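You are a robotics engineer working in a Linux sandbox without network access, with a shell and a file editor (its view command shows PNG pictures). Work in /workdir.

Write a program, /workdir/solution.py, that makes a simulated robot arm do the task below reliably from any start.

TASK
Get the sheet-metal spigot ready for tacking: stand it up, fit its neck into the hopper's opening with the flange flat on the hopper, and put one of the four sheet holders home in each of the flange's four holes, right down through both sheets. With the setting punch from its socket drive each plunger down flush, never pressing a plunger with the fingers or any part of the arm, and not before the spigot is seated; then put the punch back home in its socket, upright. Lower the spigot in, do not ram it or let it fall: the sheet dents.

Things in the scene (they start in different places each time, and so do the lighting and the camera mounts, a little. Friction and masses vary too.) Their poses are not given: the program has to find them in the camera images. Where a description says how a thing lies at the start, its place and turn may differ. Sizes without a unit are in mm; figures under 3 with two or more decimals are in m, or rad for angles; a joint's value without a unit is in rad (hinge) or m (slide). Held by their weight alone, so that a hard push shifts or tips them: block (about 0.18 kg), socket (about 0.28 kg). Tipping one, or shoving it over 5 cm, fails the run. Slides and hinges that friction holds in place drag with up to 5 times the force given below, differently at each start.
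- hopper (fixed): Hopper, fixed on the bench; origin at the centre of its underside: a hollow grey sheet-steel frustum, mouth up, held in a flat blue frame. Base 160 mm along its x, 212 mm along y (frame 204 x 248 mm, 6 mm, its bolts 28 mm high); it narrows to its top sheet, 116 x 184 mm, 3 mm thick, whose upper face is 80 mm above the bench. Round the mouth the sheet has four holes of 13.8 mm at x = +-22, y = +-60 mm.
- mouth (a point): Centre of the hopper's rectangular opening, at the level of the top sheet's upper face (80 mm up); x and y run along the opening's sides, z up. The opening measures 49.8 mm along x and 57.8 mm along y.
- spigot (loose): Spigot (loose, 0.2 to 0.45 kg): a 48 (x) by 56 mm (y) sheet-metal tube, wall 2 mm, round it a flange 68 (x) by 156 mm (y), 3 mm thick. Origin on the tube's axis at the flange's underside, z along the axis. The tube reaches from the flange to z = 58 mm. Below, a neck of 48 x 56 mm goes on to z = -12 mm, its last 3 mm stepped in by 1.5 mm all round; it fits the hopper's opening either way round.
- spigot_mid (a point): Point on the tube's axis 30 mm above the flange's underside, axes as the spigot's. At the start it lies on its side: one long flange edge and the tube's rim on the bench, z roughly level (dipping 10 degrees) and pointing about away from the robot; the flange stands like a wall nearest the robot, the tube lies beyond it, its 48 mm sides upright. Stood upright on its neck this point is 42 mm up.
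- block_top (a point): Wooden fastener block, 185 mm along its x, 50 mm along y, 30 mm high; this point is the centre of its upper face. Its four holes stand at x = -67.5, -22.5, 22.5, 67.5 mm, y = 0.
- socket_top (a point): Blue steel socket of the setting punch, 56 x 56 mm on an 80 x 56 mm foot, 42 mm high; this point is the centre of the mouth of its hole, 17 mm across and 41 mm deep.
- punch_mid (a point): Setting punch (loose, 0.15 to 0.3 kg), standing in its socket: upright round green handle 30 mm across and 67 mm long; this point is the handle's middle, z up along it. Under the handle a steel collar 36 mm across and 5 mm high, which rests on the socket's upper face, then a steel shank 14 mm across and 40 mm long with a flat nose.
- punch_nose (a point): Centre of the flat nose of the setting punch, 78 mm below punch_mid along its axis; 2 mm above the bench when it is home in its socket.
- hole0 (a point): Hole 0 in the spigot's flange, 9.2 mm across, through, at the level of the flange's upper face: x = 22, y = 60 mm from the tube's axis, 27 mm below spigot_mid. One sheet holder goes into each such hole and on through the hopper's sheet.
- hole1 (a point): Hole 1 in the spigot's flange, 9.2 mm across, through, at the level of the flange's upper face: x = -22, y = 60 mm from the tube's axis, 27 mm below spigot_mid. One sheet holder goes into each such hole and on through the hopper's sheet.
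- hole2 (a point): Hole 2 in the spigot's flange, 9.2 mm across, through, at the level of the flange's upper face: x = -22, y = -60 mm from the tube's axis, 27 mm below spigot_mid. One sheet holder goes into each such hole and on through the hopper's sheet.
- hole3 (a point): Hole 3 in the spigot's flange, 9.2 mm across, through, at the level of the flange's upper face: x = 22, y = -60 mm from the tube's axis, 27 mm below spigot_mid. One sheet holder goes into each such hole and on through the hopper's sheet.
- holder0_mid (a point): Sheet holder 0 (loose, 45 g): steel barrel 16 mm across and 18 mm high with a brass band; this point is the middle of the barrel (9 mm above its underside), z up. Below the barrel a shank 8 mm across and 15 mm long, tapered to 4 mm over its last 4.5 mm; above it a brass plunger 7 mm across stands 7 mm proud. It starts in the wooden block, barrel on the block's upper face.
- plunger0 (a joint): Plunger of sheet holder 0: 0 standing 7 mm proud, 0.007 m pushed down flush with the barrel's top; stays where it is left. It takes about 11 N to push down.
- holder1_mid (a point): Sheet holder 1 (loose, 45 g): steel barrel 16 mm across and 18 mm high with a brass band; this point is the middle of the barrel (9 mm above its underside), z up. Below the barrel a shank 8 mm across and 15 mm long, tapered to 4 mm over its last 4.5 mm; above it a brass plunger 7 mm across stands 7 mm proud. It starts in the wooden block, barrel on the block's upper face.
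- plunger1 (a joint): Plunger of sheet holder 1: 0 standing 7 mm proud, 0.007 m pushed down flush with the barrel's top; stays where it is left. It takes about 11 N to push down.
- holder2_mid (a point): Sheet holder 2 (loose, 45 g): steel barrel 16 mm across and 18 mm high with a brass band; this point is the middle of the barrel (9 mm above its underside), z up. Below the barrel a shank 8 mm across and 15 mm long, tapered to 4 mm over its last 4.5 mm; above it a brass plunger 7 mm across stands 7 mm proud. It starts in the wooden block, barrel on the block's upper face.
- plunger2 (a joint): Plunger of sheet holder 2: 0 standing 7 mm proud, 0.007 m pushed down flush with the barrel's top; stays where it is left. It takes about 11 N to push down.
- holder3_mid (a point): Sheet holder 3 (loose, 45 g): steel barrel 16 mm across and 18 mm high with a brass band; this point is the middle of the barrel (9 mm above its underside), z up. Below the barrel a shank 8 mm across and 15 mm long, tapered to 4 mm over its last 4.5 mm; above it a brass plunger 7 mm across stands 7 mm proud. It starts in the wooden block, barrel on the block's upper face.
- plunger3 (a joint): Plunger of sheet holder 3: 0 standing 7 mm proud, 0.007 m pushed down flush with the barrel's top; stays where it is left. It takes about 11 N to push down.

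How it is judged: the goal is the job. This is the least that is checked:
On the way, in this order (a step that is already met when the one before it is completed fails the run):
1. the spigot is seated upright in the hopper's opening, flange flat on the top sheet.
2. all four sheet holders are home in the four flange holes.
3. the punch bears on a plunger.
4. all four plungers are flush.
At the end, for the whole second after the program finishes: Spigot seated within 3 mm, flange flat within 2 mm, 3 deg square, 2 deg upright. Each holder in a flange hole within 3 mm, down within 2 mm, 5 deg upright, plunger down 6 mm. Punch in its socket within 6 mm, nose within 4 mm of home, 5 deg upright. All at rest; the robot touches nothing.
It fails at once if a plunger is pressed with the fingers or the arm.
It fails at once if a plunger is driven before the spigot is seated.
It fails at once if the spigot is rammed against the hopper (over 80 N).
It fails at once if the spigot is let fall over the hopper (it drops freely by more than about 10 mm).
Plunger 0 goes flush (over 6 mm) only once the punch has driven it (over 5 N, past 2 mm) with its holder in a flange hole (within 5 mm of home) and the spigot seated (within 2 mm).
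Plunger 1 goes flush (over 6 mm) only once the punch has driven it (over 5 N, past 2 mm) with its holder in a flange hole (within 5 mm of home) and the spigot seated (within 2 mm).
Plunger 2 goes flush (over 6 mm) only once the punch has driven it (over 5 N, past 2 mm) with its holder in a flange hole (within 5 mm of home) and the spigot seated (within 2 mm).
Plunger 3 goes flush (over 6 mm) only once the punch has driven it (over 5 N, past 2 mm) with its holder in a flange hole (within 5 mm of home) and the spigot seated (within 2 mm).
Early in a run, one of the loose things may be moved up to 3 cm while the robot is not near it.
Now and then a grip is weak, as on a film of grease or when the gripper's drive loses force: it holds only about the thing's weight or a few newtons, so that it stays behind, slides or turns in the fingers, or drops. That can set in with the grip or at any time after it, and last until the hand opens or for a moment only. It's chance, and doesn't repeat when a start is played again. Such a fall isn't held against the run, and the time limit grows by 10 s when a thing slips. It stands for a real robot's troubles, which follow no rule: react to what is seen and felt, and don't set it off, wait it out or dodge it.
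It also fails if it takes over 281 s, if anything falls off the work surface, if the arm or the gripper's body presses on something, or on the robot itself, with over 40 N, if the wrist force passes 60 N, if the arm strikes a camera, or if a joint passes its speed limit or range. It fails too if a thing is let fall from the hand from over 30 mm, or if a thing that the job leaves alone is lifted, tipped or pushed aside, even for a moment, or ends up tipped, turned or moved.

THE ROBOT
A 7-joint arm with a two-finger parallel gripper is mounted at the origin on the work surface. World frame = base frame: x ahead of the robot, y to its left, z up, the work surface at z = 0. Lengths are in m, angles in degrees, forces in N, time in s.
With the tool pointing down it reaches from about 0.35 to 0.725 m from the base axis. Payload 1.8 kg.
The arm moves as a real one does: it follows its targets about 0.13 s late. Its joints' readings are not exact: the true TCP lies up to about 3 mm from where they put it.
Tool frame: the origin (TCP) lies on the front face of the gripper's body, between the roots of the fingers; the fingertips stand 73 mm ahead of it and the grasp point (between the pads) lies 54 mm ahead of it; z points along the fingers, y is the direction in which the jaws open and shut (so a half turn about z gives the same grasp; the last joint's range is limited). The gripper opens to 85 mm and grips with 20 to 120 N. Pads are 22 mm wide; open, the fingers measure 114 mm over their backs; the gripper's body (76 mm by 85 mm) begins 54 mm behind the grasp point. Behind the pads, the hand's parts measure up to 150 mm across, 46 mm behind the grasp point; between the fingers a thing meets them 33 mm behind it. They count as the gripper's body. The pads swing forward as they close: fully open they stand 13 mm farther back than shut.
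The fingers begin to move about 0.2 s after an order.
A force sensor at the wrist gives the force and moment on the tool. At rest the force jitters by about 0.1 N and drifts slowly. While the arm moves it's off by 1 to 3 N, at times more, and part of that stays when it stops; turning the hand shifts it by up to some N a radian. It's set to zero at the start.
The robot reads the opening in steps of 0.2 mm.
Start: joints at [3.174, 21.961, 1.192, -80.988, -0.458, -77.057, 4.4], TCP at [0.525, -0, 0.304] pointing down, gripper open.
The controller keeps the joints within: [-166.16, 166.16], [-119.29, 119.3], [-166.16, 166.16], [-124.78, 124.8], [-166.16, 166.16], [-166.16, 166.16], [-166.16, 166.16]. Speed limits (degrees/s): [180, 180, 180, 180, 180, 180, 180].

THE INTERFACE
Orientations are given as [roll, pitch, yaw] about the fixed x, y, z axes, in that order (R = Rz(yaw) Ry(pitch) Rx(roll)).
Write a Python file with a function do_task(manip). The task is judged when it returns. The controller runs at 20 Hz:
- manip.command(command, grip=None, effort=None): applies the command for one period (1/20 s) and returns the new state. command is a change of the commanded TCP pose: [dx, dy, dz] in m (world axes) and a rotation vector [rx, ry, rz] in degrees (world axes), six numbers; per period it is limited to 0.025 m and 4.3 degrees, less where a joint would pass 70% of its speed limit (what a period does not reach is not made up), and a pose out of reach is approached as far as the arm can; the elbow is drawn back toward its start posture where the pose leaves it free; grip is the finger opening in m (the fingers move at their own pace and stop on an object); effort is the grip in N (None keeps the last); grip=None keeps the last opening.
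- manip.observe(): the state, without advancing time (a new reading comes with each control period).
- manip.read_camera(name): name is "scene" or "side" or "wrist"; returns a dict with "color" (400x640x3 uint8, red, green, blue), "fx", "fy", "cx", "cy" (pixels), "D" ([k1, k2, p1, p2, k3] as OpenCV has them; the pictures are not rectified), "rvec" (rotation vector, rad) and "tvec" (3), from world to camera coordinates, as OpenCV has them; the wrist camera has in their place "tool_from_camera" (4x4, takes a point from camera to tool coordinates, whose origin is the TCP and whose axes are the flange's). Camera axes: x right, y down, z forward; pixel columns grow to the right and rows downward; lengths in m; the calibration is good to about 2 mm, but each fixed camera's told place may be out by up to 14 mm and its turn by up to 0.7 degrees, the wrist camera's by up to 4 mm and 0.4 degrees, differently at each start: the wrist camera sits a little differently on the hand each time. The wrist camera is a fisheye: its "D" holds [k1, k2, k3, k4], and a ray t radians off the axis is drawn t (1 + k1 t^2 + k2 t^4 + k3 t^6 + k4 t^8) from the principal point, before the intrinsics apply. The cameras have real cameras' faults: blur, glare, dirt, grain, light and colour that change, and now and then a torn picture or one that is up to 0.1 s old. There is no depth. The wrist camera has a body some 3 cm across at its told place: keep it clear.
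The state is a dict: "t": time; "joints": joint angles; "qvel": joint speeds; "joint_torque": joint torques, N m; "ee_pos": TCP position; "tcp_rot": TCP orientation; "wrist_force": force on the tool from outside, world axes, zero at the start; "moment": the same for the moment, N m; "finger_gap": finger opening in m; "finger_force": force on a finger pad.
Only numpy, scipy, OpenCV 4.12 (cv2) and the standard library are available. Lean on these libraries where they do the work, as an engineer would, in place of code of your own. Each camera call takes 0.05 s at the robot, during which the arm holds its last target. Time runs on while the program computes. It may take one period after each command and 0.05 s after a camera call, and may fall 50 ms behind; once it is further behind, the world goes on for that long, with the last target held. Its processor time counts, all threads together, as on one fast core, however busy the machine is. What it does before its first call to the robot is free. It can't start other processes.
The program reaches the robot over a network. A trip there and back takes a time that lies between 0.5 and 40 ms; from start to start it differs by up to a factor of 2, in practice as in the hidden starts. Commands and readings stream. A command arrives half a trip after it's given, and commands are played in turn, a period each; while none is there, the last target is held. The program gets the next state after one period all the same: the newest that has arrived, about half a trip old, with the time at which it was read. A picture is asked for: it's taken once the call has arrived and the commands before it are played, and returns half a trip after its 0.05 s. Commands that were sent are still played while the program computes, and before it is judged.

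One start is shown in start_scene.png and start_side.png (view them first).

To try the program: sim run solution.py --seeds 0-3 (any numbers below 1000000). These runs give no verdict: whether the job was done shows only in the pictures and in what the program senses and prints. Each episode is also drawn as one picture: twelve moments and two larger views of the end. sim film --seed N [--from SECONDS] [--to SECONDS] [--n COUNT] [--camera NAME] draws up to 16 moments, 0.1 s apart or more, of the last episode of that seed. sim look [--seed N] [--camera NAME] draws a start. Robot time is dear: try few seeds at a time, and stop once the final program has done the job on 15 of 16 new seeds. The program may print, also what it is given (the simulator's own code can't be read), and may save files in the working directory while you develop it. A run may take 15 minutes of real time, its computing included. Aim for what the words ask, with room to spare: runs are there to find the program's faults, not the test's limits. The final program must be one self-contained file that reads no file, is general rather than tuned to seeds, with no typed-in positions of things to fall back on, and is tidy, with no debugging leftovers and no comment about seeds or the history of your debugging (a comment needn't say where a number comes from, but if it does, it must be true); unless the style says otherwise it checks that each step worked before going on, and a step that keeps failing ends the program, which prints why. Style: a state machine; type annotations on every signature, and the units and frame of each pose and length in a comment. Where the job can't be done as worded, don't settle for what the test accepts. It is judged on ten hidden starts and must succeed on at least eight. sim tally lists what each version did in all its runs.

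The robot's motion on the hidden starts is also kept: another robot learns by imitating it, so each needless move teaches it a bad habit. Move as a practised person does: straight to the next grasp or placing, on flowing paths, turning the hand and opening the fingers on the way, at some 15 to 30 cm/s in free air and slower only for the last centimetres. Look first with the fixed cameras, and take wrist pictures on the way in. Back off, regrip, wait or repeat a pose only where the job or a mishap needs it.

View /workdir/start_scene.png

View /workdir/start_side.png

```bash
cd /workdir; ls -la; sim --help; sim run --help; sim film --help; sim look --help; nproc; python3 -V; python3 -c "import matplotlib"
```

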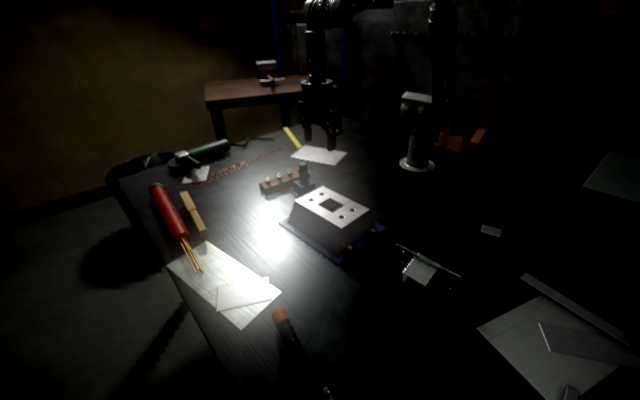

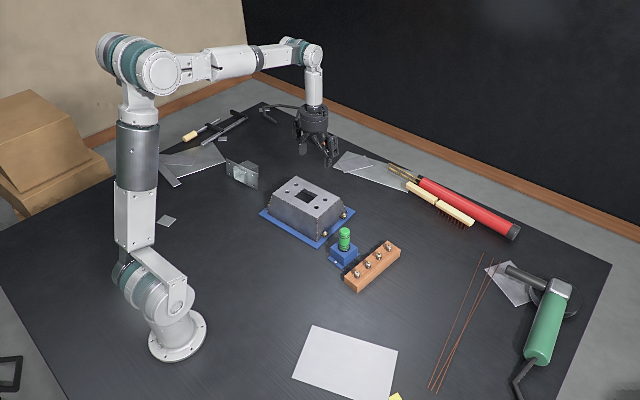

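```text
total 540
drwxr-xr-x  3 agent agent   4096 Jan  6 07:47 .
drwxr-xr-x 23 root  root    4096 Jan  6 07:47 ..
drwxr-xr-x  2 agent agent   4096 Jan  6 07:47 pics
-rw-r--r--  1 agent agent 190660 Jan  1  1970 start_scene.png
-rw-r--r--  1 agent agent 348131 Jan  1  1970 start_side.png
usage: sim [-h] {run,look,film,tally} ...

positional arguments:
  {run,look,film,tally}

options:
  -h, --help            show this help message and exit
usage: sim run [-h] [--seeds SEEDS] [--film] program

positional arguments:
  program

options:
  -h, --help     show this help message and exit
  --seeds SEEDS
  --film
usage: sim film [-h] [--seed SEED] [--from START] [--to STOP] [--n N]
                [--camera CAMERA]

options:
  -h, --help       show this help message and exit
  --seed SEED
  --from START
  --to STOP
  --n N
  --camera CAMERA
usage: sim look [-h] [--seed SEED] [--camera CAMERA]

options:
  -h, --help       show this help message and exit
  --seed SEED
  --camera CAMERA
4
Python 3.13.15
Traceback (most recent call last):
  File "<string>", line 1, in <module>
    import matplotlib
ModuleNotFoundError: No module named 'matplotlib'
```

```bash
cd /workdir; for s in 0 1 2 3; do for c in scene side wrist; do sim look --seed $s --camera $c; done; done; ls pics; sim tally
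```

```text
picture: /workdir/pics/look_1.png
picture: /workdir/pics/look_2.png
picture: /workdir/pics/look_3.png
picture: /workdir/pics/look_4.png
picture: /workdir/pics/look_5.png
picture: /workdir/pics/look_6.png
picture: /workdir/pics/look_7.png
picture: /workdir/pics/look_8.png
picture: /workdir/pics/look_9.png
picture: /workdir/pics/look_10.png
picture: /workdir/pics/look_11.png
picture: /workdir/pics/look_12.png
look_1.png
look_10.png
look_11.png
look_12.png
look_2.png
look_3.png
look_4.png
look_5.png
look_6.png
look_7.png
look_8.png
look_9.png
no runs yet
```

```bash
cd /workdir; python3 -c "
import cv2,numpy as np
I=[cv2.imread(f'pics/look_{i}.png') for i in range(1,13)]
print(I[0].shape)
cv2.imwrite('m.png',np.vstack([np.hstack(I[3*k:3*k+3]) for k in range(4)]))"
```

View /workdir/m.png

```text
(400, 640, 3)
```

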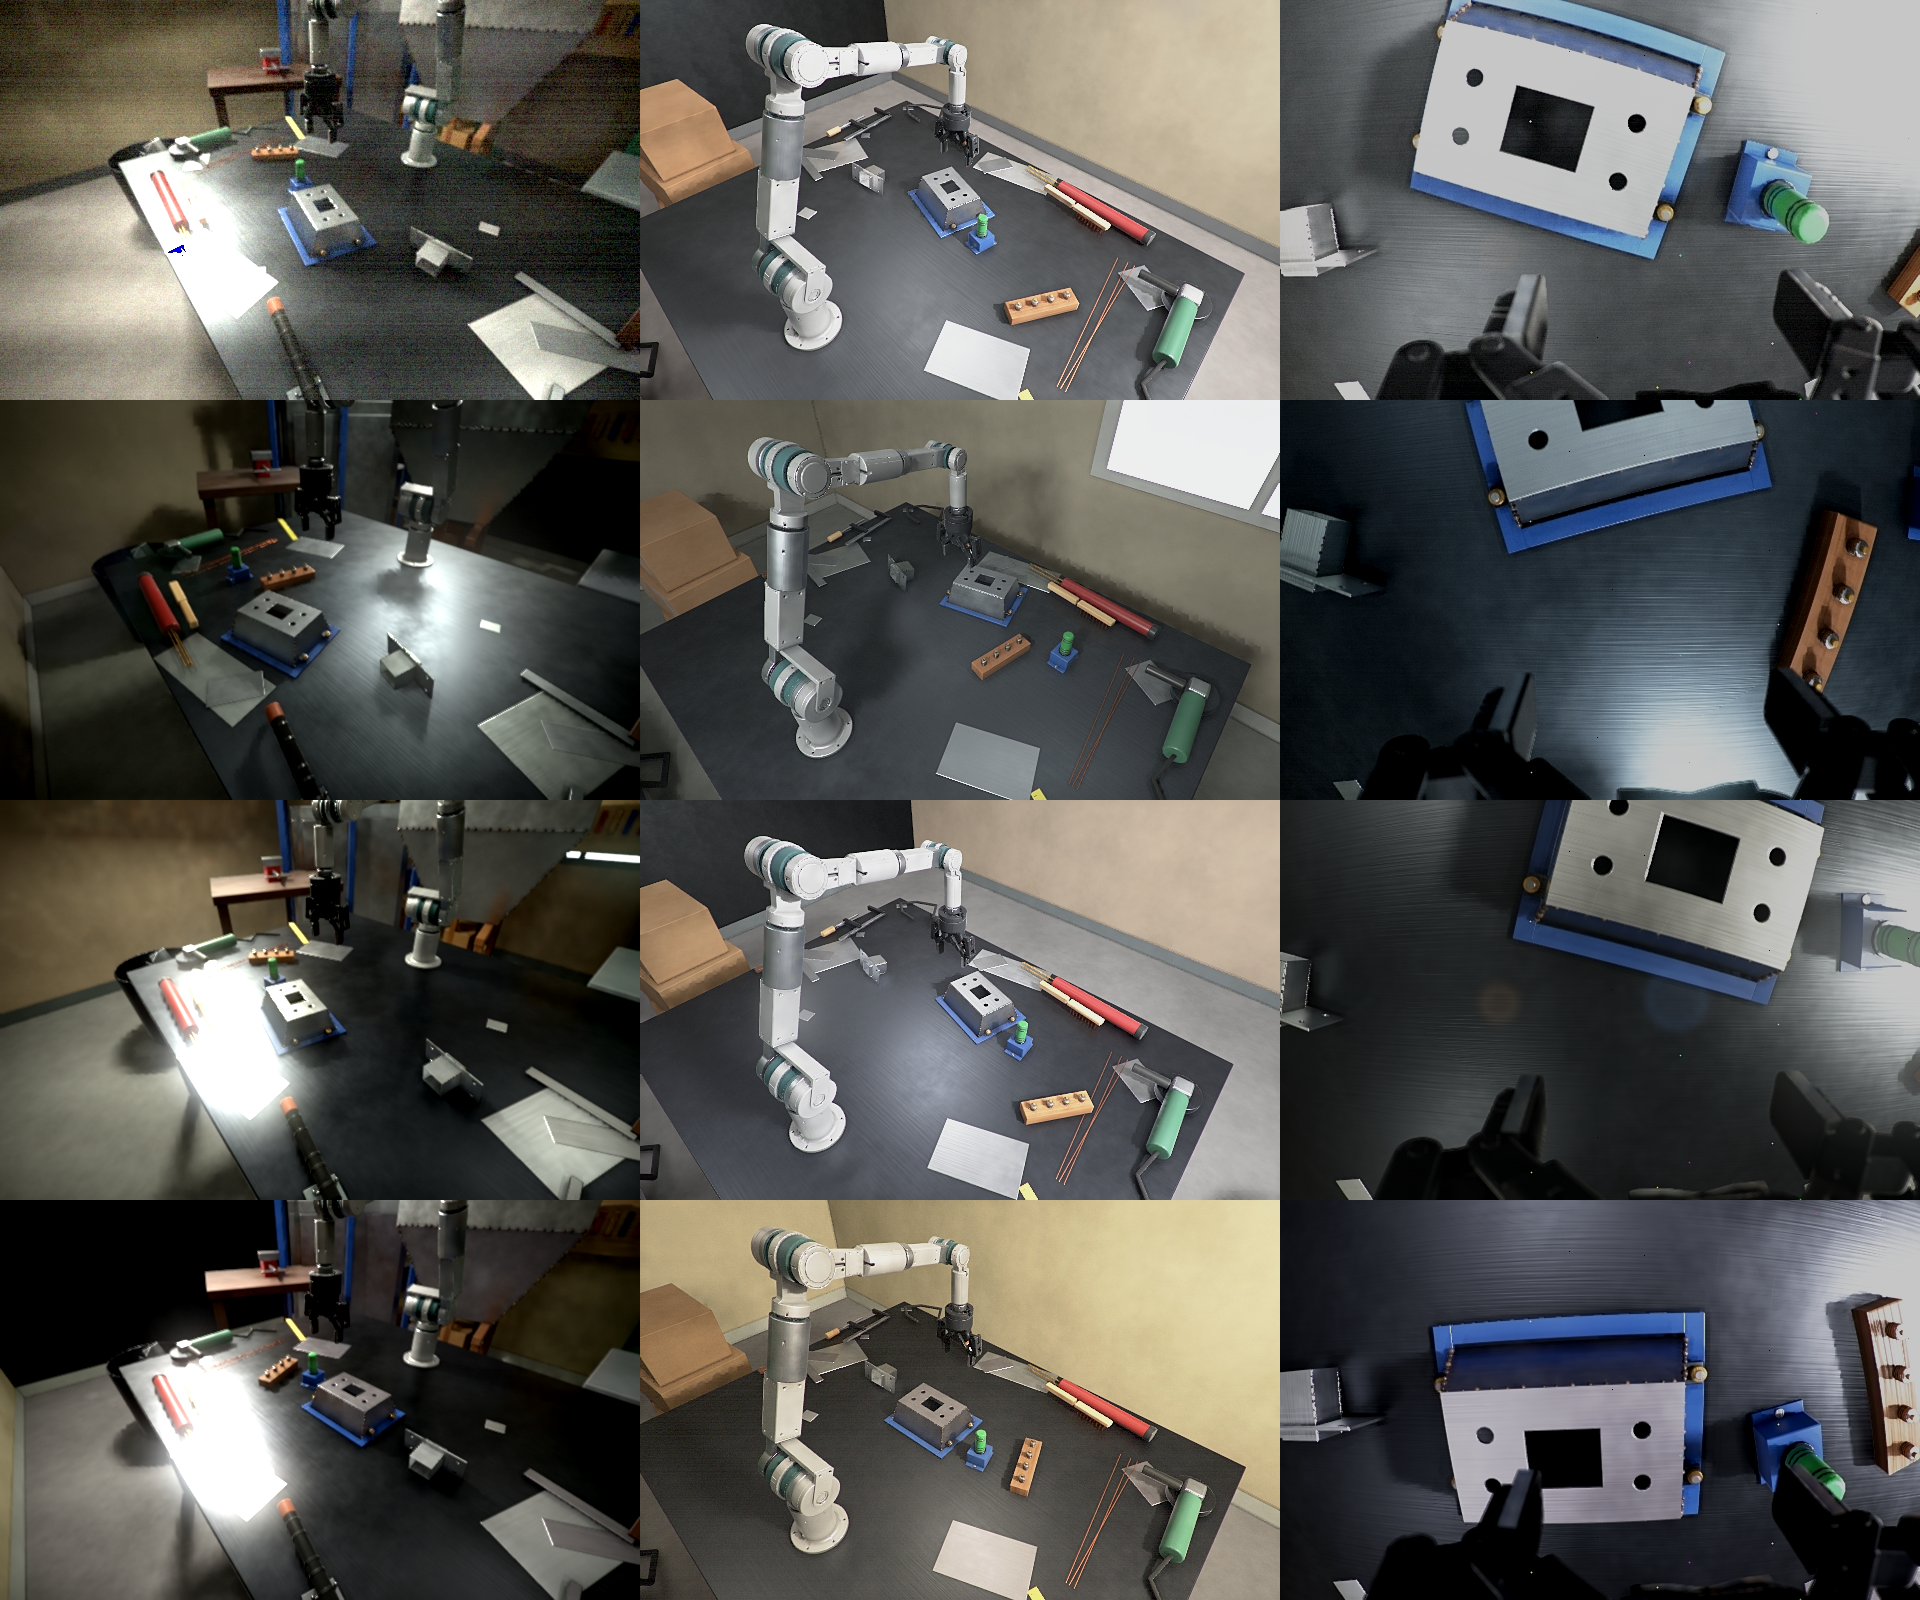

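```bash
mkdir -p /workdir/dev/data; cd /workdir; cat > dev/probe0.py <<'E'
import numpy as np, pickle, time, os
from scipy.spatial.transform import Rotation as Ro
def do_task(m):
    np.set_printoptions(precision=4,suppress=True)
    s=m.observe(); print(s)
    out={'cams':{},'log':[],'pics':[]}
    for c in ('scene','side','wrist'):
        d=m.read_camera(c); out['cams'][c]=d
        print(c,{k:v for k,v in d.items() if k!='color'})
    def run(cmd,n,**k):
        for i in range(n):
            w=np.pi/2*np.sin(np.pi*(i+.5)/n)
            c=np.array(cmd,float)/n*w
            s=m.command(list(c),**k); out['log'].append((c,s))
        for i in range(10):
            s=m.command([0]*6); out['log'].append((np.zeros(6),s))
        out['pics'].append((m.read_camera('wrist'),m.observe()))
        print(s['t'],s['ee_pos'],s['tcp_rot'],s['joints'],s['wrist_force'],s['moment'],s['finger_gap'])
    run([0,0,0,0,0,0],2,grip=0.04)
    run([0,0,0,0,0,0],2,grip=0.016)
    run([0,0,0,0,0,0],2,grip=0.0)
    run([-.05,.28,-.03,0,0,0],30,grip=0.085)
    run([.1,0,-.07,0,45,0],30)
    run([-.18,-.28,.03,0,-100,0],50)
    run([.08,-.25,.0,0,55,0],40)
    run([0,0,0,0,0,-80],30)
    run([0,0.25,0,0,0,160],60)
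    pickle.dump(out,open('/workdir/dev/data/probe0.pkl','wb'))
E
time sim run dev/probe0.py --seeds 0
```

```text
seed 0: ran (18.88 s)
  peaks (forces smoothed over 0.04 s; joint_speed as a share of its limit): {'wrist_N': 1.32, 'joint_speed': 0.69}
  printed:
    {'t': 0.0, 'joints': array([  3.2947,  21.9631,   1.4731, -81.2064,   0.223 , -76.9119,
             4.2232]), 'qvel': array([-0.1635, -0.0914, -0.1426, -0.0044, -0.0206,  0.2697,  0.0405]), 'joint_torque': array([ -0.2342, -22.218 ,  -0.8462,   7.3829,  -0.3521,  -0.1281,
             0.0047]), 'ee_pos': array([0.5243, 0.006 , 0.3019]), 'tcp_rot': array([-179.2396,    0.1314,    0.4093]), 'wrist_force': array([0., 0., 0.]), 'moment': array([-0.003 , -0.002 , -0.0045]), 'finger_force': 0.0, 'finger_gap': 0.085374}
    scene {'fx': 289.15000000000003, 'fy': 289.15000000000003, 'cx': 321.6277777777778, 'cy': 196.1, 'D': array([0., 0., 0., 0., 0.]), 'rvec': array([ 0.855 ,  2.3782, -1.2331]), 'tvec': array([ 0.3862, -0.1358,  1.1822])}
    side {'fx': 384.5444444444444, 'fy': 384.5444444444444, 'cx': 319.5, 'cy': 199.5, 'D': array([-0.,  0.,  0.,  0.,  0.]), 'rvec': array([ 2.1524, -0.9235,  0.41  ]), 'tvec': array([-0.3641,  0.3115,  0.9744])}
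    wrist {'fx': 419.3, 'fy': 419.0, 'cx': 319.5, 'cy': 199.5, 'D': array([-0.012,  0.   ,  0.   ,  0.   ]), 'tool_from_camera': array([[-0.0003, -0.9585, -0.2852,  0.0728],
           [ 1.    , -0.0005,  0.0007, -0.0211],
           [-0.0008, -0.2852,  0.9585, -0.0695],
           [ 0.    ,  0.    ,  0.    ,  1.    ]])}
    0.7917 [0.5243 0.006  0.3019] [-179.2473    0.1282    0.4105] [  3.2943  21.9618   1.4726 -81.2064   0.215  -76.9105   4.2231] [-0.0084  0.0313 -0.1522] [-0.0018 -0.0072  0.0021] 0.040014
    1.45 [0.5243 0.006  0.3019] [-179.2391    0.1289    0.4093] [  3.2947  21.9619   1.473  -81.2064   0.2233 -76.9105   4.2231] [ 0.0511  0.0111 -0.0147] [-0.0001  0.0025 -0.0051] 0.016038
    2.1167 [0.5243 0.006  0.3019] [-179.2442    0.1279    0.4101] [  3.2944  21.9615   1.4728 -81.2061   0.2181 -76.9106   4.223 ] [ 0.0896  0.1347 -0.0929] [-0.0254 -0.0049  0.0056] 0.0
    4.1833 [0.4754 0.2792 0.2739] [179.9564  -0.0288  -0.1251] [ 30.3056  25.6006   5.9538 -80.1565  -2.7216 -74.3824  36.5579] [ 0.0232 -0.004  -0.199 ] [0.0127 0.0002 0.0023] 0.08505
    6.25 [0.576  0.2792 0.2019] [179.7253  44.9624  -0.3464] [  20.2601   71.7378   28.4074   -9.8332   -0.519  -138.5356   39.203 ] [-0.599  -0.1232 -0.3824] [ 0.0027 -0.4631 -0.0051] 0.08505
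    9.3167 [0.4114 0.0342 0.2211] [-178.7181  -42.3406   -0.3449] [  71.4729   17.2255  -64.2748 -124.7302   53.4163   -8.7085  -36.328 ] [0.1005 0.1214 0.6447] [ 0.0004  0.4043 -0.015 ] 0.08505
    11.8833 [ 0.4934 -0.2162  0.2216] [-179.2832   12.5073   -0.1151] [ -2.619   41.0179 -29.0068 -72.3144  13.6475 -82.5841 -30.2172] [-0.0487 -0.0259 -0.3989] [ 0.0006 -0.1498 -0.0044] 0.08505
    13.95 [ 0.4915 -0.2173  0.2212] [-179.335    12.5601  -80.3893] [-12.5885  35.4518 -20.4377 -76.9175  22.2162 -78.212   43.9492] [ 2.9811 -3.9112 -0.0741] [-0.274  -0.1216 -0.0537] 0.08505
    17.5083 [0.4904 0.0327 0.2216] [-179.2272   12.6462   79.8035] [  5.948   22.7005  10.0969 -95.5903 -15.9924 -69.1079 -57.5467] [-4.5977 -2.884  -0.4166] [0.0577 0.1155 0.0055] 0.08505
seed 0 drawn, picture: /workdir/pics/film_1_0.png
1 run

real	0m18.518s
user	0m0.028s
sys	0m0.000s
```

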